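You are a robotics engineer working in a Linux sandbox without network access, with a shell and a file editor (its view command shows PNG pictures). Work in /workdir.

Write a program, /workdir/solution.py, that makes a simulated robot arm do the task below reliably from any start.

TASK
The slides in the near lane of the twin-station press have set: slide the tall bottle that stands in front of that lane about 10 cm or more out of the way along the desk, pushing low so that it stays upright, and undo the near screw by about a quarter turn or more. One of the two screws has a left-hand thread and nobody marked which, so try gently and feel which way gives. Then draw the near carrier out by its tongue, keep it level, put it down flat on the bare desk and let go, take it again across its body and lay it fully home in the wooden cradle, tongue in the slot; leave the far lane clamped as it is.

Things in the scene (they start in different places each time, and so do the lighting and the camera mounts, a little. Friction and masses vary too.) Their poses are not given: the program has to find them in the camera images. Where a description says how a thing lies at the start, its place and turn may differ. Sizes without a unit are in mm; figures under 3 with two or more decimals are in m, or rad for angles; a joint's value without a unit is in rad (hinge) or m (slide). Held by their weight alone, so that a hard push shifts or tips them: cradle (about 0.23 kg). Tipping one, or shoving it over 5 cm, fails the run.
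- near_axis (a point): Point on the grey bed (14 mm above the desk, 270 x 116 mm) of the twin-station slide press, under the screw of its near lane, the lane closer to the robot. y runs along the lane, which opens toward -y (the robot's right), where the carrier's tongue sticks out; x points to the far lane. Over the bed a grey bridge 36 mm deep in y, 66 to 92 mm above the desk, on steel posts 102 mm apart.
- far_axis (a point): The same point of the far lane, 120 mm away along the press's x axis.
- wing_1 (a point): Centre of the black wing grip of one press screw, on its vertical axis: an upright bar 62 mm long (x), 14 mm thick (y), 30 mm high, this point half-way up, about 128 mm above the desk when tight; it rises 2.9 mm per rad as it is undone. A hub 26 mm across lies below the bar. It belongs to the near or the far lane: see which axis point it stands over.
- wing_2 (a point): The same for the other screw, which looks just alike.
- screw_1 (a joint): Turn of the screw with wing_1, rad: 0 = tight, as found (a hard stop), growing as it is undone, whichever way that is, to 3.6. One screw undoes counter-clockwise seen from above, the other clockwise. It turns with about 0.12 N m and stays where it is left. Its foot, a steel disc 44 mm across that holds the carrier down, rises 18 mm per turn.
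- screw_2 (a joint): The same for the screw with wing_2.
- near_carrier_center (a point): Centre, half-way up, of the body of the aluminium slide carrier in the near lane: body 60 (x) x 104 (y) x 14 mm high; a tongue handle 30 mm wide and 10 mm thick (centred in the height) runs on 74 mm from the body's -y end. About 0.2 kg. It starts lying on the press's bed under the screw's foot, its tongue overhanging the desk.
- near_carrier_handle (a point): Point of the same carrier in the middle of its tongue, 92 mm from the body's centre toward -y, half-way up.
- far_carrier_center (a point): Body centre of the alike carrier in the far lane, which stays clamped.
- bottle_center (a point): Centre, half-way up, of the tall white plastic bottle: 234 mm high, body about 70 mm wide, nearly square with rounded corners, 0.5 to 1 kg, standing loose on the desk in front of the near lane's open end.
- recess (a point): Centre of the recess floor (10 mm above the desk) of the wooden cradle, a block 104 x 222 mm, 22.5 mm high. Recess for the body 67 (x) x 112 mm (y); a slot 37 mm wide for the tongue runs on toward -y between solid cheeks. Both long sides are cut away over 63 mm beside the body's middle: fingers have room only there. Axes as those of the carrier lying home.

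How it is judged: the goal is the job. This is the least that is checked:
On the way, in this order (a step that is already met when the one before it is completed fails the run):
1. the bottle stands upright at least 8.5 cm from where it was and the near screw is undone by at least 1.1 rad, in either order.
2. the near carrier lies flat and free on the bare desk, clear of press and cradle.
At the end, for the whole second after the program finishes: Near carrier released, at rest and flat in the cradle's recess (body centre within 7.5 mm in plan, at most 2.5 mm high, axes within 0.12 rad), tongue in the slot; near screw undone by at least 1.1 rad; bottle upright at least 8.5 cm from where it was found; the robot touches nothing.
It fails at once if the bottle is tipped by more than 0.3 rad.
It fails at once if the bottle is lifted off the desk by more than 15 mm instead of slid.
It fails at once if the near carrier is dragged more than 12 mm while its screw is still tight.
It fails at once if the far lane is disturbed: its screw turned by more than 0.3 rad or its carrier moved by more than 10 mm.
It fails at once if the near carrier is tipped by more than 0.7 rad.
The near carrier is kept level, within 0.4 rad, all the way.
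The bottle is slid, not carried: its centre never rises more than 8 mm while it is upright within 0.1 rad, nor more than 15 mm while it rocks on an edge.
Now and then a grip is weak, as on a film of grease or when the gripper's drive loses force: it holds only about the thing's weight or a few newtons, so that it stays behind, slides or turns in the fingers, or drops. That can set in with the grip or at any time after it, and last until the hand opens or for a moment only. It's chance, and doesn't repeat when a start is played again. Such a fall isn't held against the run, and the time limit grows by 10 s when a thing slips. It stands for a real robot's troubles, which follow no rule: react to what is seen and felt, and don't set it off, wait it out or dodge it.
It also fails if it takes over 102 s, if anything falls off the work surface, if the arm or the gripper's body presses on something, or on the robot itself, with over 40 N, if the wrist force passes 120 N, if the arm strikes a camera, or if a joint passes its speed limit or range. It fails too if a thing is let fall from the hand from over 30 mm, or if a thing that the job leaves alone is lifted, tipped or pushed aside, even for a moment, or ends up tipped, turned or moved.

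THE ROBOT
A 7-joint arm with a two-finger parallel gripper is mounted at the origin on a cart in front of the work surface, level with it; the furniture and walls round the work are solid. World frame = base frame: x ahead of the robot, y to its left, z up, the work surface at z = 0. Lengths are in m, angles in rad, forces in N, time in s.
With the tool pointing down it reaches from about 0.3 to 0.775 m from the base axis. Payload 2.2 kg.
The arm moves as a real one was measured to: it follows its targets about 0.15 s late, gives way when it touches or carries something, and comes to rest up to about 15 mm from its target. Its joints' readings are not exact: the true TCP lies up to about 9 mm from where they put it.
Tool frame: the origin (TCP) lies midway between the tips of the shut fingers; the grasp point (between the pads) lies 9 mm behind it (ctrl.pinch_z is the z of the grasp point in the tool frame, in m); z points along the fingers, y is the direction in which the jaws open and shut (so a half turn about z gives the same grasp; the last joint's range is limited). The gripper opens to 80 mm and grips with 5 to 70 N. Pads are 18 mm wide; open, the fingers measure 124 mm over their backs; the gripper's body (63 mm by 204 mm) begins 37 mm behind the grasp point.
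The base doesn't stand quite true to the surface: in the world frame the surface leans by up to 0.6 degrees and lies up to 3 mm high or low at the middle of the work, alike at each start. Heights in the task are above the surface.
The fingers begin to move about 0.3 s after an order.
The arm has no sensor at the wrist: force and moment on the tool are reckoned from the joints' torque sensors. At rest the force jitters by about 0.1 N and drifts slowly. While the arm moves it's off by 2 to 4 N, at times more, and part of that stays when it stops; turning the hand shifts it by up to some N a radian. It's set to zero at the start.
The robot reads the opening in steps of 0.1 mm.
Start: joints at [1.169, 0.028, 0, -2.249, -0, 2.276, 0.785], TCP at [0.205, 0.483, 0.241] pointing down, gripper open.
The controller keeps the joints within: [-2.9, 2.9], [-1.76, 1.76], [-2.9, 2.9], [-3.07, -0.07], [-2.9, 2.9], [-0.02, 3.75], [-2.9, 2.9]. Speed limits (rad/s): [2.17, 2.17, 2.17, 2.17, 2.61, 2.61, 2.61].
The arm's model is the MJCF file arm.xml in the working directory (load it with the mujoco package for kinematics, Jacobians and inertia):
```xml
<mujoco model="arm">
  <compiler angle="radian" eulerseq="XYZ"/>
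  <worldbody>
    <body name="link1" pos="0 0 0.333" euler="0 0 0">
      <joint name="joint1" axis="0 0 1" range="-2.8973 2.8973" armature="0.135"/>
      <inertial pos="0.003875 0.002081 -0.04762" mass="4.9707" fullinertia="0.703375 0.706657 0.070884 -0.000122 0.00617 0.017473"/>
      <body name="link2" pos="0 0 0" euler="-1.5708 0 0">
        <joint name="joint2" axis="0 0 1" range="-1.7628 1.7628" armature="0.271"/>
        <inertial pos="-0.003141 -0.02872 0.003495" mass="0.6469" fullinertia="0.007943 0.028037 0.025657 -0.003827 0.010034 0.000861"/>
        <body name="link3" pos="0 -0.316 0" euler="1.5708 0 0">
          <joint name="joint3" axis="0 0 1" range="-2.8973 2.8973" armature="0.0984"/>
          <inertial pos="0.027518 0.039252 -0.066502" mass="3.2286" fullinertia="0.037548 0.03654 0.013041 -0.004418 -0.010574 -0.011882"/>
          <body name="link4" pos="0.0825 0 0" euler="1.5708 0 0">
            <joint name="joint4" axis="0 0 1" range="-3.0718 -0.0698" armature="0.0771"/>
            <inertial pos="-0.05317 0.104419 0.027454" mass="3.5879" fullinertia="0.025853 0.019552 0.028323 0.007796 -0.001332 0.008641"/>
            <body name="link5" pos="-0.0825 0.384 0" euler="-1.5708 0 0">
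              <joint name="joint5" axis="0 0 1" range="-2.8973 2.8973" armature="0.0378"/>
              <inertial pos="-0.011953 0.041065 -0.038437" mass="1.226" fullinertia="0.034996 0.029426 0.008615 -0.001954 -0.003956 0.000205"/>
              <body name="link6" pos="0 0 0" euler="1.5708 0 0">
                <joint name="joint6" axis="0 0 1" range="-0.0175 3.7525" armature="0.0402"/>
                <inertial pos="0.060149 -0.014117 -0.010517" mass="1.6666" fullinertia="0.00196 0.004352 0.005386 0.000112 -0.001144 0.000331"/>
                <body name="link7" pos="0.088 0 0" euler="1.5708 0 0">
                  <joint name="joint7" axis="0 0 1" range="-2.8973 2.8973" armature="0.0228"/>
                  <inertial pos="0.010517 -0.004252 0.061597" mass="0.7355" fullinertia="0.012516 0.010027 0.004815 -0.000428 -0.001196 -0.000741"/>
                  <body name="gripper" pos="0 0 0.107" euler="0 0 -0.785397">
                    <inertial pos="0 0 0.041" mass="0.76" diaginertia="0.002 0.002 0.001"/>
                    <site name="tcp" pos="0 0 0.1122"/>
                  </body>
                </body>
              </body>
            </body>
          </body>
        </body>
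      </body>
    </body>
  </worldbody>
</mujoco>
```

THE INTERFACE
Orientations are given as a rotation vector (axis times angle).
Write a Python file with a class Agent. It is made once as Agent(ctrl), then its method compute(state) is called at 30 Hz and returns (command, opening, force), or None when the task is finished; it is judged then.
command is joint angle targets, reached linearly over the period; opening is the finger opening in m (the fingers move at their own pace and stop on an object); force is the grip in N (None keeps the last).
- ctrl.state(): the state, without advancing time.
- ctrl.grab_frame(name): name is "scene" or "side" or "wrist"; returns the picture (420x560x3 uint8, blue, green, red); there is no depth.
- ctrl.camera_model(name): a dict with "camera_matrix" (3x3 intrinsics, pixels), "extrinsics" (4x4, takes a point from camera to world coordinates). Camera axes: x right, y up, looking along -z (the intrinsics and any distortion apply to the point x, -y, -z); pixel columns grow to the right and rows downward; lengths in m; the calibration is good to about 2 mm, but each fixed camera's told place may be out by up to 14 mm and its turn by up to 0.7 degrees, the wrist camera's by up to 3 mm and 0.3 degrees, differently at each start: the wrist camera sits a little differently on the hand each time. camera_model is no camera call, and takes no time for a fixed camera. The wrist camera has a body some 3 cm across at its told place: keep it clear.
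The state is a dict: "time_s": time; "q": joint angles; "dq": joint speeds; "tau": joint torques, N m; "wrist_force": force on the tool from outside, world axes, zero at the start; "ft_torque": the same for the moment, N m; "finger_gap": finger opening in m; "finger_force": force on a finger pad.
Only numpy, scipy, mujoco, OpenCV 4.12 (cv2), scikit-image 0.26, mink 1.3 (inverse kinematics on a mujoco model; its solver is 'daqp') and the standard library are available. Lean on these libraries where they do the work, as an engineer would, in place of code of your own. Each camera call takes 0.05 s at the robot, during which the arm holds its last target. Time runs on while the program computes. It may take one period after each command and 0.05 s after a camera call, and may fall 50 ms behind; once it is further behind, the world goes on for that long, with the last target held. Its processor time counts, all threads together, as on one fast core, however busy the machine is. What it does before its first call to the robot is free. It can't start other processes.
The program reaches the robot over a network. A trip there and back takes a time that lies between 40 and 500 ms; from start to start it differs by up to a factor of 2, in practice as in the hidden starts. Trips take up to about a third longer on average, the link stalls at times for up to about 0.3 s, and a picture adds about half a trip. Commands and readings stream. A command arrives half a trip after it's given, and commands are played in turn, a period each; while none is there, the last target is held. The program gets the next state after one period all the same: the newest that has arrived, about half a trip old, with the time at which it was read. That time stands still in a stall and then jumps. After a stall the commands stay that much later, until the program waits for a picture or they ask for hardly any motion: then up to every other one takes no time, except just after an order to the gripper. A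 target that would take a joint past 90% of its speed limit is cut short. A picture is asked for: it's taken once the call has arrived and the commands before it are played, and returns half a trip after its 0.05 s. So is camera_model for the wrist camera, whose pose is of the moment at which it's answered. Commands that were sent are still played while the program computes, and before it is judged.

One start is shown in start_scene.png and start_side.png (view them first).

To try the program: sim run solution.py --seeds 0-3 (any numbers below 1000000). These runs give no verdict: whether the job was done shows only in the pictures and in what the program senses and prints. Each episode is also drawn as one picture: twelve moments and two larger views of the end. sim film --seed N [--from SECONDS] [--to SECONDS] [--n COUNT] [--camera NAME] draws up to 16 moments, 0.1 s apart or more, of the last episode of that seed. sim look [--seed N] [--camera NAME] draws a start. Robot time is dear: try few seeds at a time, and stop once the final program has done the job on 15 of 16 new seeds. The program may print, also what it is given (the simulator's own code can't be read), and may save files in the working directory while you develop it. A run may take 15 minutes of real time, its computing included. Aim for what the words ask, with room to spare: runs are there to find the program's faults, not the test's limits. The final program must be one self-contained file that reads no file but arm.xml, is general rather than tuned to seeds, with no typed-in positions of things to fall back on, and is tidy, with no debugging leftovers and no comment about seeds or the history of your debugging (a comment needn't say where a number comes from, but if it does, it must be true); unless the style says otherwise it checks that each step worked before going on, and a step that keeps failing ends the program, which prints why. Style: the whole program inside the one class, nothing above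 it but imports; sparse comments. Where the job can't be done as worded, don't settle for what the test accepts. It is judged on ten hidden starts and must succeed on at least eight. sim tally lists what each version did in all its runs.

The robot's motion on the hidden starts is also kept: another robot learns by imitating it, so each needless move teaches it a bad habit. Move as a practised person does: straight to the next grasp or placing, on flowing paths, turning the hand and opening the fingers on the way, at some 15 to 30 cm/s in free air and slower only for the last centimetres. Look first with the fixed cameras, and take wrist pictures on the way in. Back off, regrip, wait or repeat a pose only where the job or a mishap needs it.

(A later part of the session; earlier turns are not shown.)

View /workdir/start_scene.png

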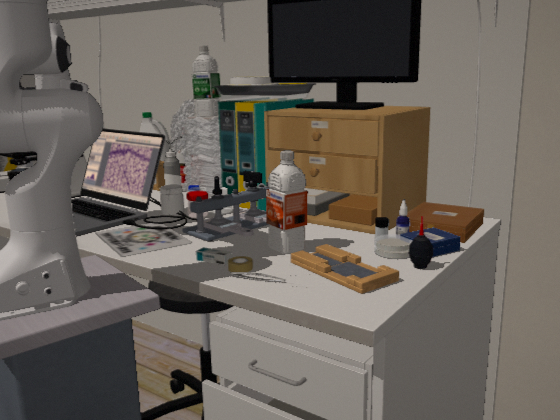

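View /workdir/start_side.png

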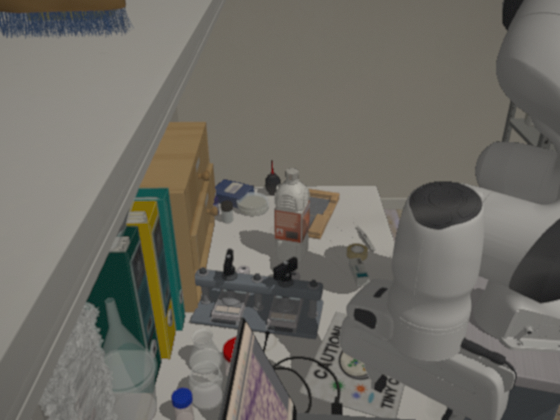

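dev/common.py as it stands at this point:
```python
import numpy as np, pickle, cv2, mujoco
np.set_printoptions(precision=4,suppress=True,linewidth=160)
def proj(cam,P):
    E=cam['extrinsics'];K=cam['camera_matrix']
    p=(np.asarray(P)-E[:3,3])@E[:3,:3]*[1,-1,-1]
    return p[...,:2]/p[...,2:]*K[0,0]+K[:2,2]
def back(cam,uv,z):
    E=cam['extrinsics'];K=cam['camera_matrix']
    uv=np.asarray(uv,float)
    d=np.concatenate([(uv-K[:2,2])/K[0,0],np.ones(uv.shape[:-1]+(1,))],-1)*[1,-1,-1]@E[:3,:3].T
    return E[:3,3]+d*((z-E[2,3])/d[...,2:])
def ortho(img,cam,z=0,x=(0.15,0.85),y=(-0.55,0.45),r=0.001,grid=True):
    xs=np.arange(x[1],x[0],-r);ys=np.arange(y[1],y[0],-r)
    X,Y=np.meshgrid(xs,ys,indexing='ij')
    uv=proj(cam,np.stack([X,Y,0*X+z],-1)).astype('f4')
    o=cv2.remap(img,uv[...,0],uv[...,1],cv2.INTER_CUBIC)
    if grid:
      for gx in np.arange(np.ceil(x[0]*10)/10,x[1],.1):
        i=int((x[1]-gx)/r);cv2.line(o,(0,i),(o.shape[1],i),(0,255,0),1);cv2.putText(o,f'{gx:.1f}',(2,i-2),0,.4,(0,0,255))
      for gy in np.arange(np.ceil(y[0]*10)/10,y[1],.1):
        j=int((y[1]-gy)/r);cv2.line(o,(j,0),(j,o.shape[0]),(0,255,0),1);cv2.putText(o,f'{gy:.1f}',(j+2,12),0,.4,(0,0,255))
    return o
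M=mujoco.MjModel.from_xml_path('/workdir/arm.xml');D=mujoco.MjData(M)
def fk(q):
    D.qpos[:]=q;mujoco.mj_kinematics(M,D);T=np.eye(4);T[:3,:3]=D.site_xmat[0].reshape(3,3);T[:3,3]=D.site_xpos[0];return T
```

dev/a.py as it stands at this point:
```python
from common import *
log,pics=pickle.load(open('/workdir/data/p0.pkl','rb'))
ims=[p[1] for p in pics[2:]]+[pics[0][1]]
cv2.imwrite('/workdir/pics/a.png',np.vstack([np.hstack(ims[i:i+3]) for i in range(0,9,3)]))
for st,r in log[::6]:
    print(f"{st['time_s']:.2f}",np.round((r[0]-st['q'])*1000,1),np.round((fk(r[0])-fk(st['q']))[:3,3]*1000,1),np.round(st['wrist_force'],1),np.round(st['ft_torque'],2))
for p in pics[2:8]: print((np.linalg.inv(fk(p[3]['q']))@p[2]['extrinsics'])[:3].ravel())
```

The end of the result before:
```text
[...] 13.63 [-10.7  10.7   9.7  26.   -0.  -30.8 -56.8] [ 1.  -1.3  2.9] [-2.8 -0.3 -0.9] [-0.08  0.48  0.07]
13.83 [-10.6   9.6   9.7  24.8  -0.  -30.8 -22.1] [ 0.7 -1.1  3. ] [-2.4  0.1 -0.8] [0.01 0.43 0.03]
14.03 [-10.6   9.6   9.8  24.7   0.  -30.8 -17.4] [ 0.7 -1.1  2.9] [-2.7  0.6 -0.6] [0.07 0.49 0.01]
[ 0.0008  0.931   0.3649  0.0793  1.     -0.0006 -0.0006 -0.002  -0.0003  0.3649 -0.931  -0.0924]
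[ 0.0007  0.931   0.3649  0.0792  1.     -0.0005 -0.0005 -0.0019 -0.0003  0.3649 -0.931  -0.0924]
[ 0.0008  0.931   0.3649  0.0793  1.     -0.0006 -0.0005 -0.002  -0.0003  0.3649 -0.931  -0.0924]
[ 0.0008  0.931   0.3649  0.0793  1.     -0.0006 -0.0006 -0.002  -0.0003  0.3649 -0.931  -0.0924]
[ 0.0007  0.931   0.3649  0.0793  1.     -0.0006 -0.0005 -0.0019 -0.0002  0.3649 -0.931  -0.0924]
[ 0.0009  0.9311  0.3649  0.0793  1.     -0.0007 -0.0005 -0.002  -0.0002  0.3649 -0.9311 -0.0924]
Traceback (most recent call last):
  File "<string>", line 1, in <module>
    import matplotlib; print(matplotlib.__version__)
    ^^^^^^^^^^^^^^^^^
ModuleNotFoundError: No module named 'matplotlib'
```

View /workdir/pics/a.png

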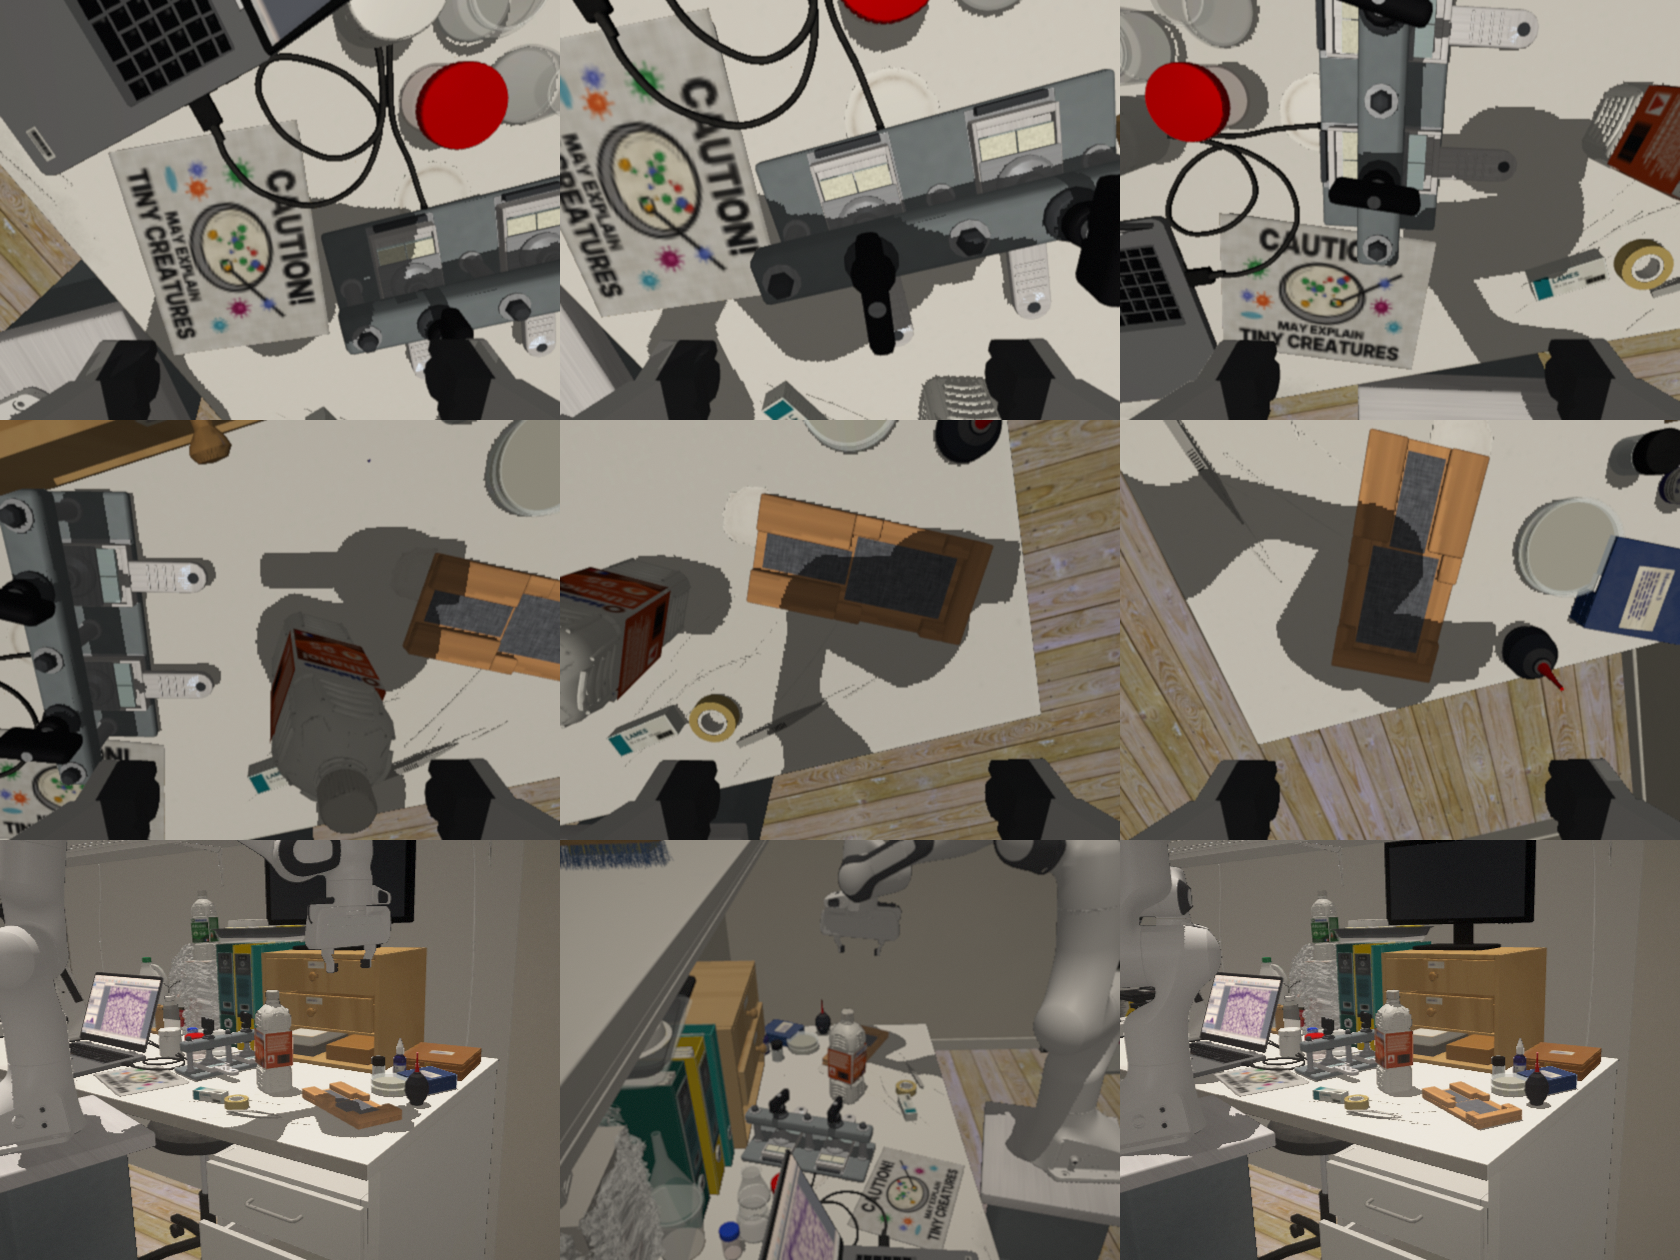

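```bash
cd /workdir; cat > dev/a.py <<'E'
from common import *
log,pics=pickle.load(open('/workdir/data/p0.pkl','rb'))
o=[ortho(pics[i][1],pics[i][2],0.0,x=(.22,.8),y=(-.5,.35)) for i in (4,5,6,7)]
cv2.imwrite('/workdir/pics/a.png',np.vstack([np.hstack(o[:2]),np.hstack(o[2:])]))
g=lambda im:(255*(im/255.)**.6).astype('u1')
z=[cv2.resize(g(pics[i][1]),None,fx=1.7,fy=1.7,interpolation=cv2.INTER_CUBIC) for i in (3,4,5,6)]
cv2.imwrite('/workdir/pics/b.png',np.vstack([np.hstack(z[:2]),np.hstack(z[2:])]))
E
python dev/a.py
```

View /workdir/pics/a.png

View /workdir/pics/b.png

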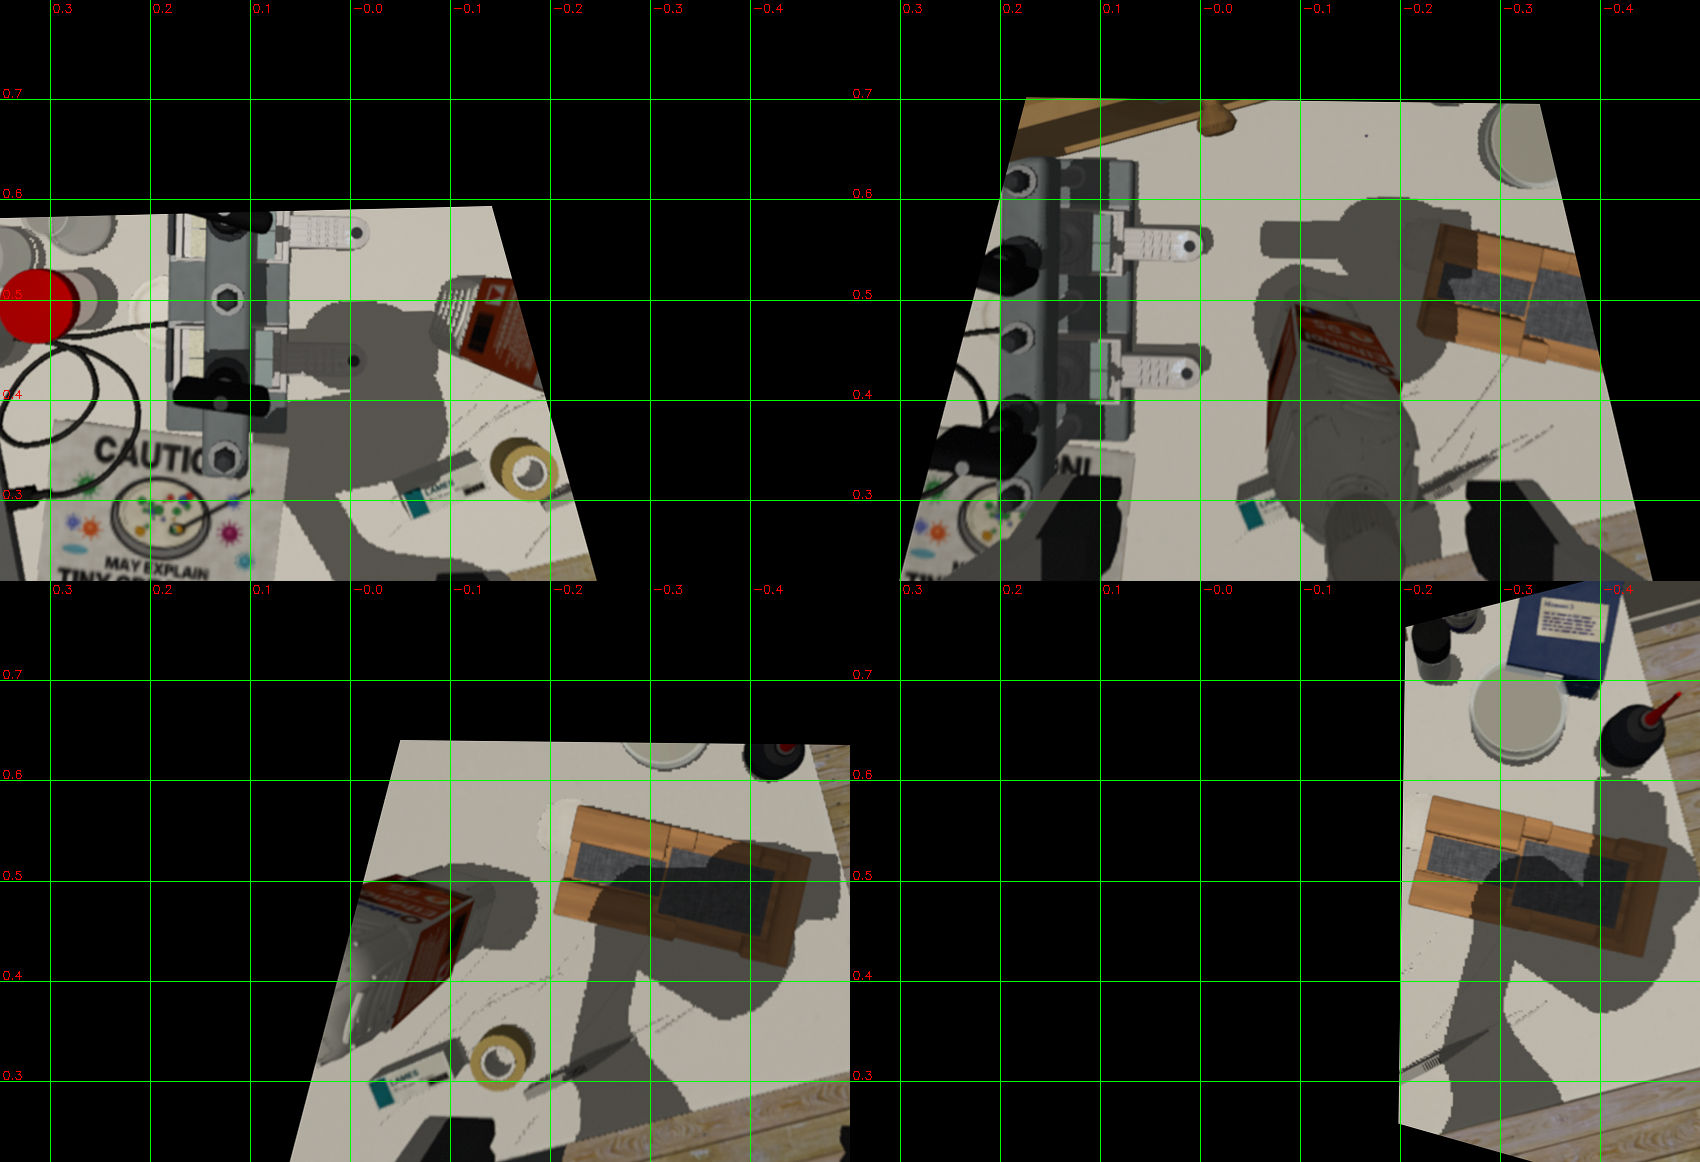

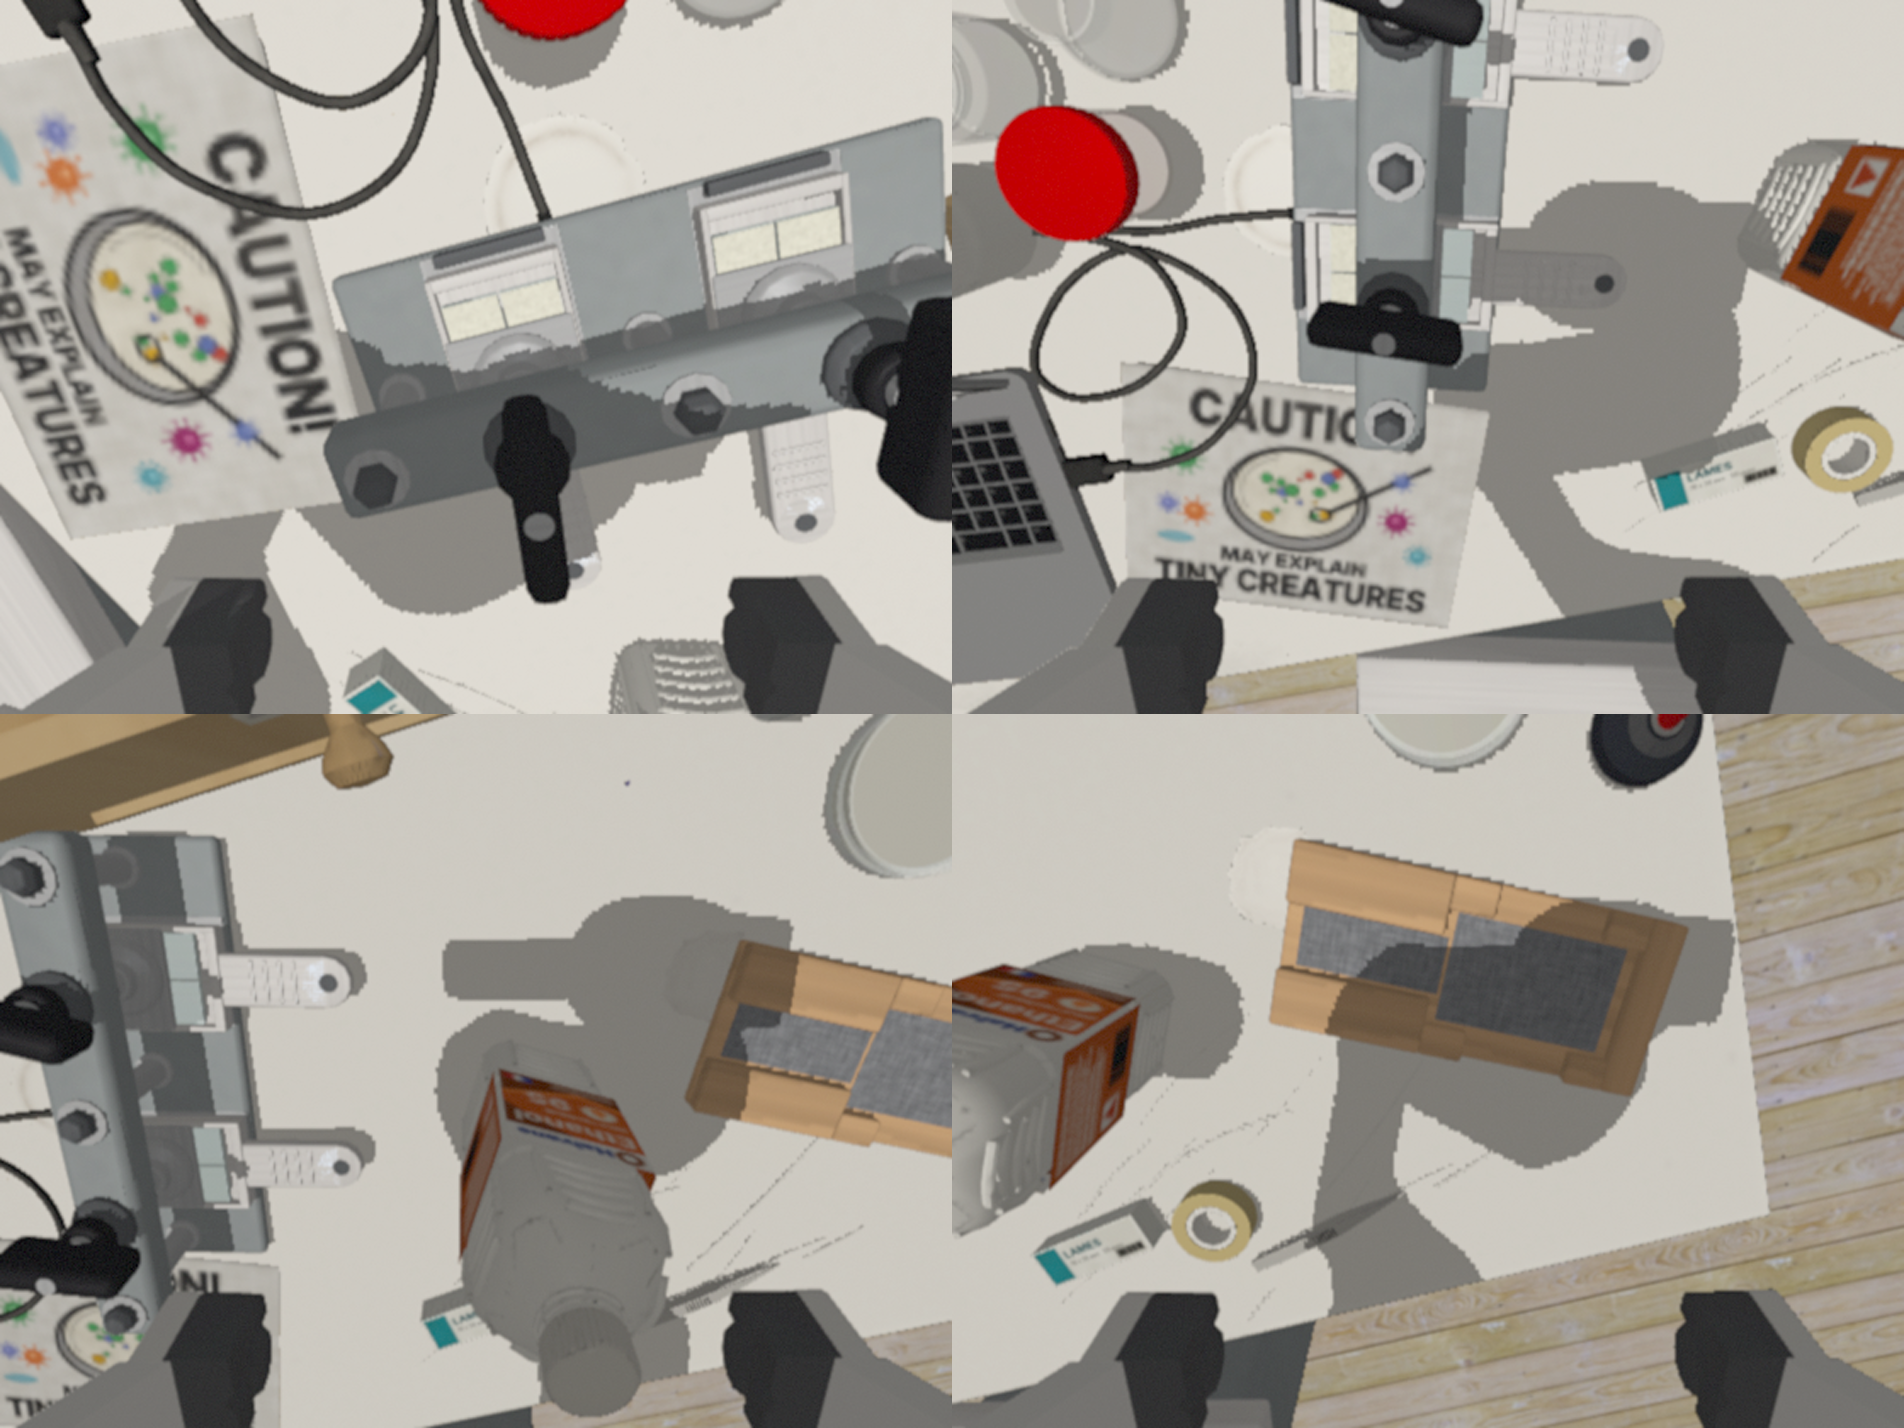

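```bash
cd /workdir; cat > dev/ik.py <<'E'
from common import *
from scipy.optimize import least_squares
from scipy.spatial.transform import Rotation as Rot
lo,hi=M.jnt_range.T
rng=np.random.default_rng(0)
for yaw,a in ((np.pi,30),(np.pi,35),(np.pi,40),(np.pi,45),(0,55),(0,60)):
  for p in ([.385,-.11,.04],[.42,-.11,.04],[.58,-.11,.04],[.38,-.11,.14]):
    R=(Rot.from_euler('y',-a,degrees=True)*Rot.from_euler('ZX',[yaw,np.pi])).as_matrix()
    ref=np.array([-.25,.4,0,-2.6,0,3.3,.785-yaw])
    def f(q):
        T=fk(q);return np.r_[(T[:3,3]-p)*1000,Rot.from_matrix(T[:3,:3]@R.T).as_rotvec()*300,(q-ref)*.2]
    best=min((least_squares(f,np.clip(ref+rng.normal(size=7)*.6,lo+.11,hi-.11),bounds=(lo+.08,hi-.08)) for _ in range(8)),key=lambda r:r.cost)
    fk(best.x)
    print(round(yaw,1),a,p,np.round(best.x,2),round(np.linalg.norm(best.fun[:6]),1),'wrist',D.xpos[6].round(2),'elbow',D.xpos[4].round(2))
E
python dev/ik.py
```

```text
3.1 30 [0.385, -0.11, 0.04] [-0.97  0.44  0.53 -2.88 -0.07  3.67 -2.82] 18.4 wrist [ 0.22 -0.08  0.21] elbow [ 0.15 -0.14  0.59]
3.1 30 [0.42, -0.11, 0.04] [-0.86  0.48  0.5  -2.79 -0.01  3.67 -2.82] 9.8 wrist [ 0.25 -0.08  0.2 ] elbow [ 0.17 -0.13  0.58]
3.1 30 [0.58, -0.11, 0.04] [-0.41  0.62  0.16 -2.33 -0.21  3.45 -2.45] 0.0 wrist [ 0.39 -0.1   0.19] elbow [ 0.23 -0.09  0.54]
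3.1 30 [0.38, -0.11, 0.14] [-0.44  0.01 -0.17 -2.94 -0.88  3.52 -2.05] 0.0 wrist [ 0.2  -0.14  0.29] elbow [ 0.07 -0.05  0.65]
3.1 35 [0.385, -0.11, 0.04] [-2.    1.11  1.08 -2.68 -2.5   2.6  -1.18] 0.0 wrist [ 0.23 -0.19  0.2 ] elbow [-0.06 -0.3   0.44]
3.1 35 [0.42, -0.11, 0.04] [-0.98  0.5   0.56 -2.79 -0.09  3.67 -2.82] 29.8 wrist [ 0.25 -0.09  0.2 ] elbow [ 0.16 -0.15  0.58]
3.1 35 [0.58, -0.11, 0.04] [-0.4   0.65  0.13 -2.34 -0.24  3.58 -2.42] 0.0 wrist [ 0.38 -0.1   0.17] elbow [ 0.24 -0.09  0.54]
3.1 35 [0.38, -0.11, 0.14] [-0.61  0.05  0.04 -2.99 -0.66  3.67 -2.26] 0.5 wrist [ 0.18 -0.12  0.27] elbow [ 0.08 -0.05  0.64]
3.1 40 [0.385, -0.11, 0.04] [-1.25  0.49  0.66 -2.87 -0.28  3.67 -2.82] 56.0 wrist [ 0.21 -0.11  0.21] elbow [ 0.11 -0.18  0.58]
3.1 40 [0.42, -0.11, 0.04] [-1.11  0.53  0.62 -2.78 -0.18  3.67 -2.82] 49.1 wrist [ 0.24 -0.1   0.2 ] elbow [ 0.14 -0.17  0.57]
3.1 40 [0.58, -0.11, 0.04] [-0.62  0.72  0.4  -2.36 -0.    3.67 -2.76] 5.7 wrist [ 0.38 -0.08  0.16] elbow [ 0.23 -0.13  0.52]
3.1 40 [0.38, -0.11, 0.14] [ 0.86 -1.01 -1.74 -2.82 -2.27  2.68 -1.3 ] 0.0 wrist [ 0.21 -0.19  0.28] elbow [-0.12 -0.26  0.49]
3.1 45 [0.385, -0.11, 0.04] [-1.39  0.55  0.7  -2.86 -0.42  3.67 -2.82] 73.1 wrist [ 0.2  -0.13  0.2 ] elbow [ 0.09 -0.21  0.57]
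3.1 45 [0.42, -0.11, 0.04] [-2.07  1.4   1.04 -2.62 -2.71  2.53 -1.26] 0.0 wrist [ 0.24 -0.19  0.17] elbow [-0.09 -0.31  0.35]
3.1 45 [0.58, -0.11, 0.04] [-0.73  0.75  0.49 -2.34 -0.03  3.67 -2.82] 26.8 wrist [ 0.38 -0.08  0.16] elbow [ 0.23 -0.15  0.51]
3.1 45 [0.38, -0.11, 0.14] [-1.82  0.31  1.21 -2.99 -0.39  3.67 -2.69] 34.2 wrist [ 0.19 -0.11  0.26] elbow [ 0.04 -0.14  0.62]
0 55 [0.385, -0.11, 0.04] [ 0.06  0.3  -0.4  -2.8   2.73  2.2  -2.2 ] 0.0 wrist [ 0.26 -0.1   0.24] elbow [ 0.17 -0.02  0.61]
0 55 [0.42, -0.11, 0.04] [-1.94  1.31  1.01 -2.79 -0.    3.67 -0.78] 80.6 wrist [ 0.22 -0.11  0.18] elbow [-0.05 -0.32  0.37]
0 55 [0.58, -0.11, 0.04] [ 0.7   0.81 -0.83 -2.25  2.75  2.36 -1.57] 0.0 wrist [ 0.44 -0.05  0.22] elbow [0.24 0.13 0.51]
0 55 [0.38, -0.11, 0.14] [-0.54 -0.14  0.21 -2.88  2.62  2.53 -2.09] 0.0 wrist [ 0.25 -0.09  0.34] elbow [ 0.04 -0.    0.66]
0 60 [0.385, -0.11, 0.04] [ 1.62 -0.57 -2.28 -2.77  2.67  2.32 -2.8 ] 0.0 wrist [ 0.23 -0.15  0.22] elbow [ 0.07 -0.21  0.57]
0 60 [0.42, -0.11, 0.04] [ 0.08  0.37 -0.39 -2.74  2.78  2.11 -2.18] 0.0 wrist [ 0.27 -0.1   0.22] elbow [ 0.19 -0.02  0.6 ]
0 60 [0.58, -0.11, 0.04] [ 0.18  0.59 -0.37 -2.26  2.82  2.37 -2.01] 2.2 wrist [ 0.43 -0.08  0.22] elbow [0.24 0.01 0.55]
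0 60 [0.38, -0.11, 0.14] [ 0.64 -1.55 -2.08 -2.85 -2.78  2.64  1.64] 0.0 wrist [ 0.16 -0.18  0.2 ] elbow [-0.21 -0.25  0.3 ]
```

```bash
cd /workdir; cat > dev/ident.py <<'E'
from common import *
from scipy.optimize import least_squares
log,pics=pickle.load(open('/workdir/data/p0.pkl','rb'))
t=np.array([s['time_s'] for s,r in log]);q=np.array([s['q'] for s,r in log]);dq=np.array([s['dq'] for s,r in log]);c=np.array([r[0] for s,r in log])
print(np.round(np.diff(t)[:120],3))
print(q[72:80].std(0))
ddq=np.gradient(dq,axis=0)*30
Js=[];Ms=[]
for a in q:
    D.qpos[:]=a;mujoco.mj_forward(M,D);J=np.zeros((6,7));mujoco.mj_jacSite(M,D,J[:3],J[3:],0);Js.append(J)
    m=np.zeros((7,7))
    for i in range(7):
        v=np.zeros(7);mujoco.mj_mulM(M,D,v,np.eye(7)[i]);m[i]=v
    Ms.append(m)
Js=np.array(Js);Ms=np.array(Ms)
Kq=np.array([40,30,50,25,35,25,10.]);Dq=np.array([4,6,5,5,3,2,1.])
def tau(p):
    dl,kx,kr,dx,dr,s=p[:6]
    ct=np.stack([np.interp(np.arange(len(t))-dl,np.arange(len(t)),c[:,j]) for j in range(7)],1)
    e=ct-q
    w=np.einsum('nij,nj->ni',Js,e)*np.repeat([kx,kr],3)-np.einsum('nij,nj->ni',Js,dq)*np.repeat([dx,dr],3)
    return Kq*e-s*Dq*dq+np.einsum('nij,ni->nj',Js,w)-np.einsum('nij,nj->ni',Ms,ddq)
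mv=abs(dq)>.03
def f(p): return (tau(p)-np.sign(dq)*p[6:13]-p[13:20])[mv]
r=least_squares(f,np.r_[4,400,15,37,2,1,np.ones(7)*.5,np.zeros(7)],loss='soft_l1',f_scale=.2,x_scale='jac');print(r.x,np.median(abs(r.fun)))
T=tau(r.x)
for i in range(0,len(t),8): print(T[i].round(2),dq[i].round(2))
E
python dev/ident.py
```

```text
[0.433 0.025 0.042 0.025 0.042 0.025 0.042 0.042 0.025 0.017 0.058 0.025 0.042 0.017 0.033 0.042 0.033 0.033 0.025 0.033 0.042 0.017 0.058 0.017 0.05  0.033
 0.025 0.033 0.042 0.025 0.033 0.033 0.025 0.05  0.033 0.033 0.033 0.025 0.033 0.033 0.025 0.05  0.025 0.042 0.033 0.017 0.042 0.042 0.025 0.033 0.033 0.025
 0.042 0.033 0.042 0.033 0.025 0.042 0.033 0.025 0.033 0.042 0.025 0.025 0.05  0.025 0.033 0.033 0.375 0.017 0.058 0.025 0.033 0.033 0.042 0.033 0.033 0.025
 0.042 0.033 0.017 0.05  0.025 0.042 0.025 0.025 0.042 0.042 0.025 0.025 0.05  0.033 0.017 0.05  0.025 0.033 0.042 0.025 0.042 0.025 0.025 0.042 0.042 0.025
 0.042 0.017 0.05  0.025 0.042 0.033 0.025 0.025 0.033 0.408 0.042 0.033 0.033 0.025 0.025 0.042]
[0.0024 0.     0.     0.0006 0.     0.     0.0025]
[  6.0686 320.5305   8.0368  26.8462   1.3847   1.1016   0.8593   0.3765   8.1112   0.7583   1.6153   1.0886   0.4811   0.0735  -0.6287  -7.8135  -0.0255
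  -0.      -0.1254   0.1226] 0.17267332063512464
[-0.12 -0.07 -0.11 -0.07 -0.01  0.08 -0.02] [-0. -0. -0. -0.  0.  0.  0.]
[-0.53 -0.23 -0.36 -0.25 -0.1   0.02 -0.07] [-0. -0. -0. -0.  0.  0. -0.]
[-1.87 -1.43 -0.88 -1.36 -0.54 -0.42 -0.57] [-0.17 -0.04 -0.02 -0.08  0.    0.   -0.19]
[-2.78 -1.17 -1.12 -1.29 -0.71 -0.83 -0.69] [-0.39 -0.3  -0.03 -0.28  0.    0.   -0.49]
[-2.84 -1.13 -1.03 -0.81 -0.62 -1.08 -0.64] [-0.5  -0.32 -0.01 -0.28  0.    0.   -0.63]
[-2.62 -1.12 -0.89 -0.68 -0.51 -1.19 -0.56] [-0.51 -0.21 -0.   -0.15  0.   -0.04 -0.62]
[-1.76 -1.23 -0.45 -0.55 -0.21 -1.07 -0.36] [-0.35 -0.08  0.   -0.03  0.   -0.04 -0.44]
[-1.22 -1.17  0.01 -0.55 -0.01 -1.04 -0.24] [-0.05 -0.01  0.    0.   -0.   -0.01 -0.08]
[-0.41 -0.98  0.63 -0.6  -0.14 -1.02 -0.27] [-0.    0.    0.01 -0.    0.   -0.   -0.  ]
[-0.5  -1.03  0.53 -0.54 -0.14 -1.02 -0.28] [-0.  0. -0.  0.  0. -0. -0.]
[-0.6   0.07  0.78  0.04 -0.53  0.03 -0.42] [-0.24  0.    0.   -0.05  0.    0.   -0.23]
[-0.42 -1.58  0.36  1.68 -0.21  1.14 -0.3 ] [-0.55  0.27 -0.01 -0.    0.    0.27 -0.54]
[-1.43 -0.12 -0.52  0.74 -0.03  0.77 -0.24] [-0.32  0.32  0.    0.16  0.    0.15 -0.33]
[-0.3  -0.    0.36  0.95 -0.04  0.59 -0.21] [ 0.    0.01  0.04  0.02 -0.    0.    0.  ]
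[-0.31 -0.63  0.37  0.95 -0.08  0.6  -0.24] [-0.  0. -0.  0. -0.  0.  0.]
[-0.39 -0.7   0.32  0.99 -0.04  0.58 -0.08] [-0.  0. -0. -0. -0. -0.  0.]
[-0.5  -0.53  0.18  0.16  0.03 -0.74  0.7 ] [-0.08 -0.05  0.    0.03 -0.   -0.    0.6 ]
[-0.43 -0.18  0.25 -0.03 -0.13 -1.41  0.63] [-0.13 -0.22 -0.    0.02 -0.   -0.22  1.2 ]
[-0.66 -0.88  0.04  0.4  -0.13 -1.31  0.73] [-0.14 -0.21  0.    0.04 -0.   -0.25  1.31]
[-0.66 -0.92  0.02  0.49 -0.11 -1.2   0.48] [-0.1  -0.12  0.    0.05  0.   -0.17  0.98]
[-0.7  -1.29 -0.01  0.75  0.02 -1.03  0.33] [-0.01 -0.02  0.   -0.   -0.   -0.02  0.24]
[-0.59 -0.61  0.1   0.44  0.07 -1.07  0.42] [-0.   -0.    0.    0.    0.   -0.    0.02]
[-0.55 -0.71  0.15  0.49  0.08 -1.05  0.43] [ 0.  0. -0.  0. -0. -0. -0.]
[ 0.34  0.39  1.16  0.59 -0.4  -0.94 -0.3 ] [-0.17  0.   -0.    0.03  0.   -0.    0.  ]
[-0.31 -0.8   0.44  0.77 -0.31 -1.07 -0.33] [-0.44  0.21 -0.01  0.26  0.   -0.   -0.42]
[-0.33 -0.71  0.28  0.08 -0.1  -1.3  -0.25] [-0.42  0.39 -0.    0.46  0.   -0.07 -0.43]
[-1.03 -0.23 -0.15  0.5  -0.09 -1.22 -0.28] [-0.27  0.35  0.    0.43 -0.   -0.1  -0.27]
[-1.49  0.37 -0.45  0.52  0.09 -1.18 -0.24] [-0.06  0.15  0.    0.19 -0.   -0.07 -0.07]
[-0.11 -0.41  0.67  0.84 -0.07 -1.08 -0.26] [ 0.    0.    0.    0.    0.   -0.01  0.  ]
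[-0.23 -0.28  0.56  0.78 -0.06 -1.08 -0.26] [-0. -0.  0.  0.  0. -0. -0.]
[ 0.08 -0.57  0.96  0.57 -0.39 -1.09 -0.35] [-0.09 -0.    0.    0.    0.   -0.01 -0.09]
[ 0.03 -0.78  0.73  0.13 -0.25 -1.09 -0.32] [-0.39 -0.   -0.01 -0.    0.   -0.01 -0.38]
[-0.65 -0.51  0.34  0.77 -0.29 -0.93 -0.34] [-0.44  0.   -0.01 -0.    0.   -0.   -0.44]
[-0.27 -0.17  0.56  0.88 -0.   -1.02 -0.26] [-0.4   0.06  0.    0.1  -0.    0.   -0.4 ]
[-1.5   0.03 -0.32  0.77  0.04 -1.13 -0.26] [-0.2   0.12  0.    0.13 -0.   -0.02 -0.21]
[-0.35  0.17  0.5   0.79 -0.05 -1.1  -0.22] [ 0.    0.    0.03  0.01  0.   -0.01 -0.  ]
[-0.37 -0.    0.54  0.75 -0.06 -1.11 -0.25] [ 0.  0. -0.  0.  0.  0. -0.]
[-0.34 -0.18  0.57  0.89 -0.1  -1.07 -0.37] [ 0.  0. -0. -0.  0. -0.  0.]
[-0.48 -0.11  0.46  0.98 -0.12 -0.98 -0.55] [-0.02  0.01 -0.    0.01 -0.   -0.   -0.62]
[-0.53 -0.05  0.36  0.92  0.02 -0.88 -0.53] [-0.04  0.05 -0.    0.04 -0.   -0.   -1.25]
[-0.65 -0.11  0.24  0.98 -0.04 -0.78 -0.92] [-0.04  0.06  0.    0.05  0.   -0.   -1.5 ]
[-0.68 -0.09  0.19  0.97  0.11 -0.73 -0.37] [-0.04  0.05 -0.    0.04  0.    0.   -1.41]
[-0.69 -0.12  0.2   1.04  0.08 -0.7  -0.24] [-0.02  0.04  0.    0.03  0.    0.   -0.96]
[-0.64 -0.26  0.28  1.11 -0.03 -0.71 -0.2 ] [ 0.    0.01  0.    0.01 -0.   -0.   -0.19]
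[-0.36 -0.06  0.54  1.   -0.07 -0.74 -0.28] [ 0.   -0.    0.    0.   -0.    0.   -0.01]
```

```bash
cd /workdir; cat >> dev/common.py <<'E'
def local(img,cam,pose,z,x=(-.07,.07),y=(-.17,.09),r=0.00025,gam=.6):
    X,Y=np.meshgrid(np.arange(*x,r),np.arange(y[1],y[0],-r))
    c,s=np.cos(pose[-1]),np.sin(pose[-1])
    uv=proj(cam,np.stack([pose[0]+c*X-s*Y,pose[1]+s*X+c*Y,0*X+z],-1)).astype('f4')
    o=(255*(cv2.remap(img,uv[...,0],uv[...,1],cv2.INTER_CUBIC)/255.)**gam).astype('u1')
    for g in range(-300,300,10):
        j=int(round((g/1000-x[0])/r));i=int(round((y[1]-g/1000)/r))
        if 0<=j<o.shape[1]:
            o[::6,j]=(0,160,0)
            if g%20==0:cv2.putText(o,str(g),(j-10,12),0,.4,(0,0,255))
        if 0<=i<o.shape[0]:
            o[i,::6]=(0,160,0);cv2.putText(o,str(g),(0,i+4),0,.4,(0,0,255))
    return o
E
cat > dev/a.py <<'E'
from common import *
log,pics=pickle.load(open('/workdir/data/p0.pkl','rb'))
o=[local(*pics[7][1:3],(.497,-.365,np.pi-.222),.0225),local(*pics[7][1:3],(.497,-.365,np.pi-.222),.01),local(*pics[4][1:3],(.445,.122,-.02),.027)]
cv2.imwrite('/workdir/pics/a.png',np.hstack(o))
E
python dev/a.py
```

View /workdir/pics/a.png

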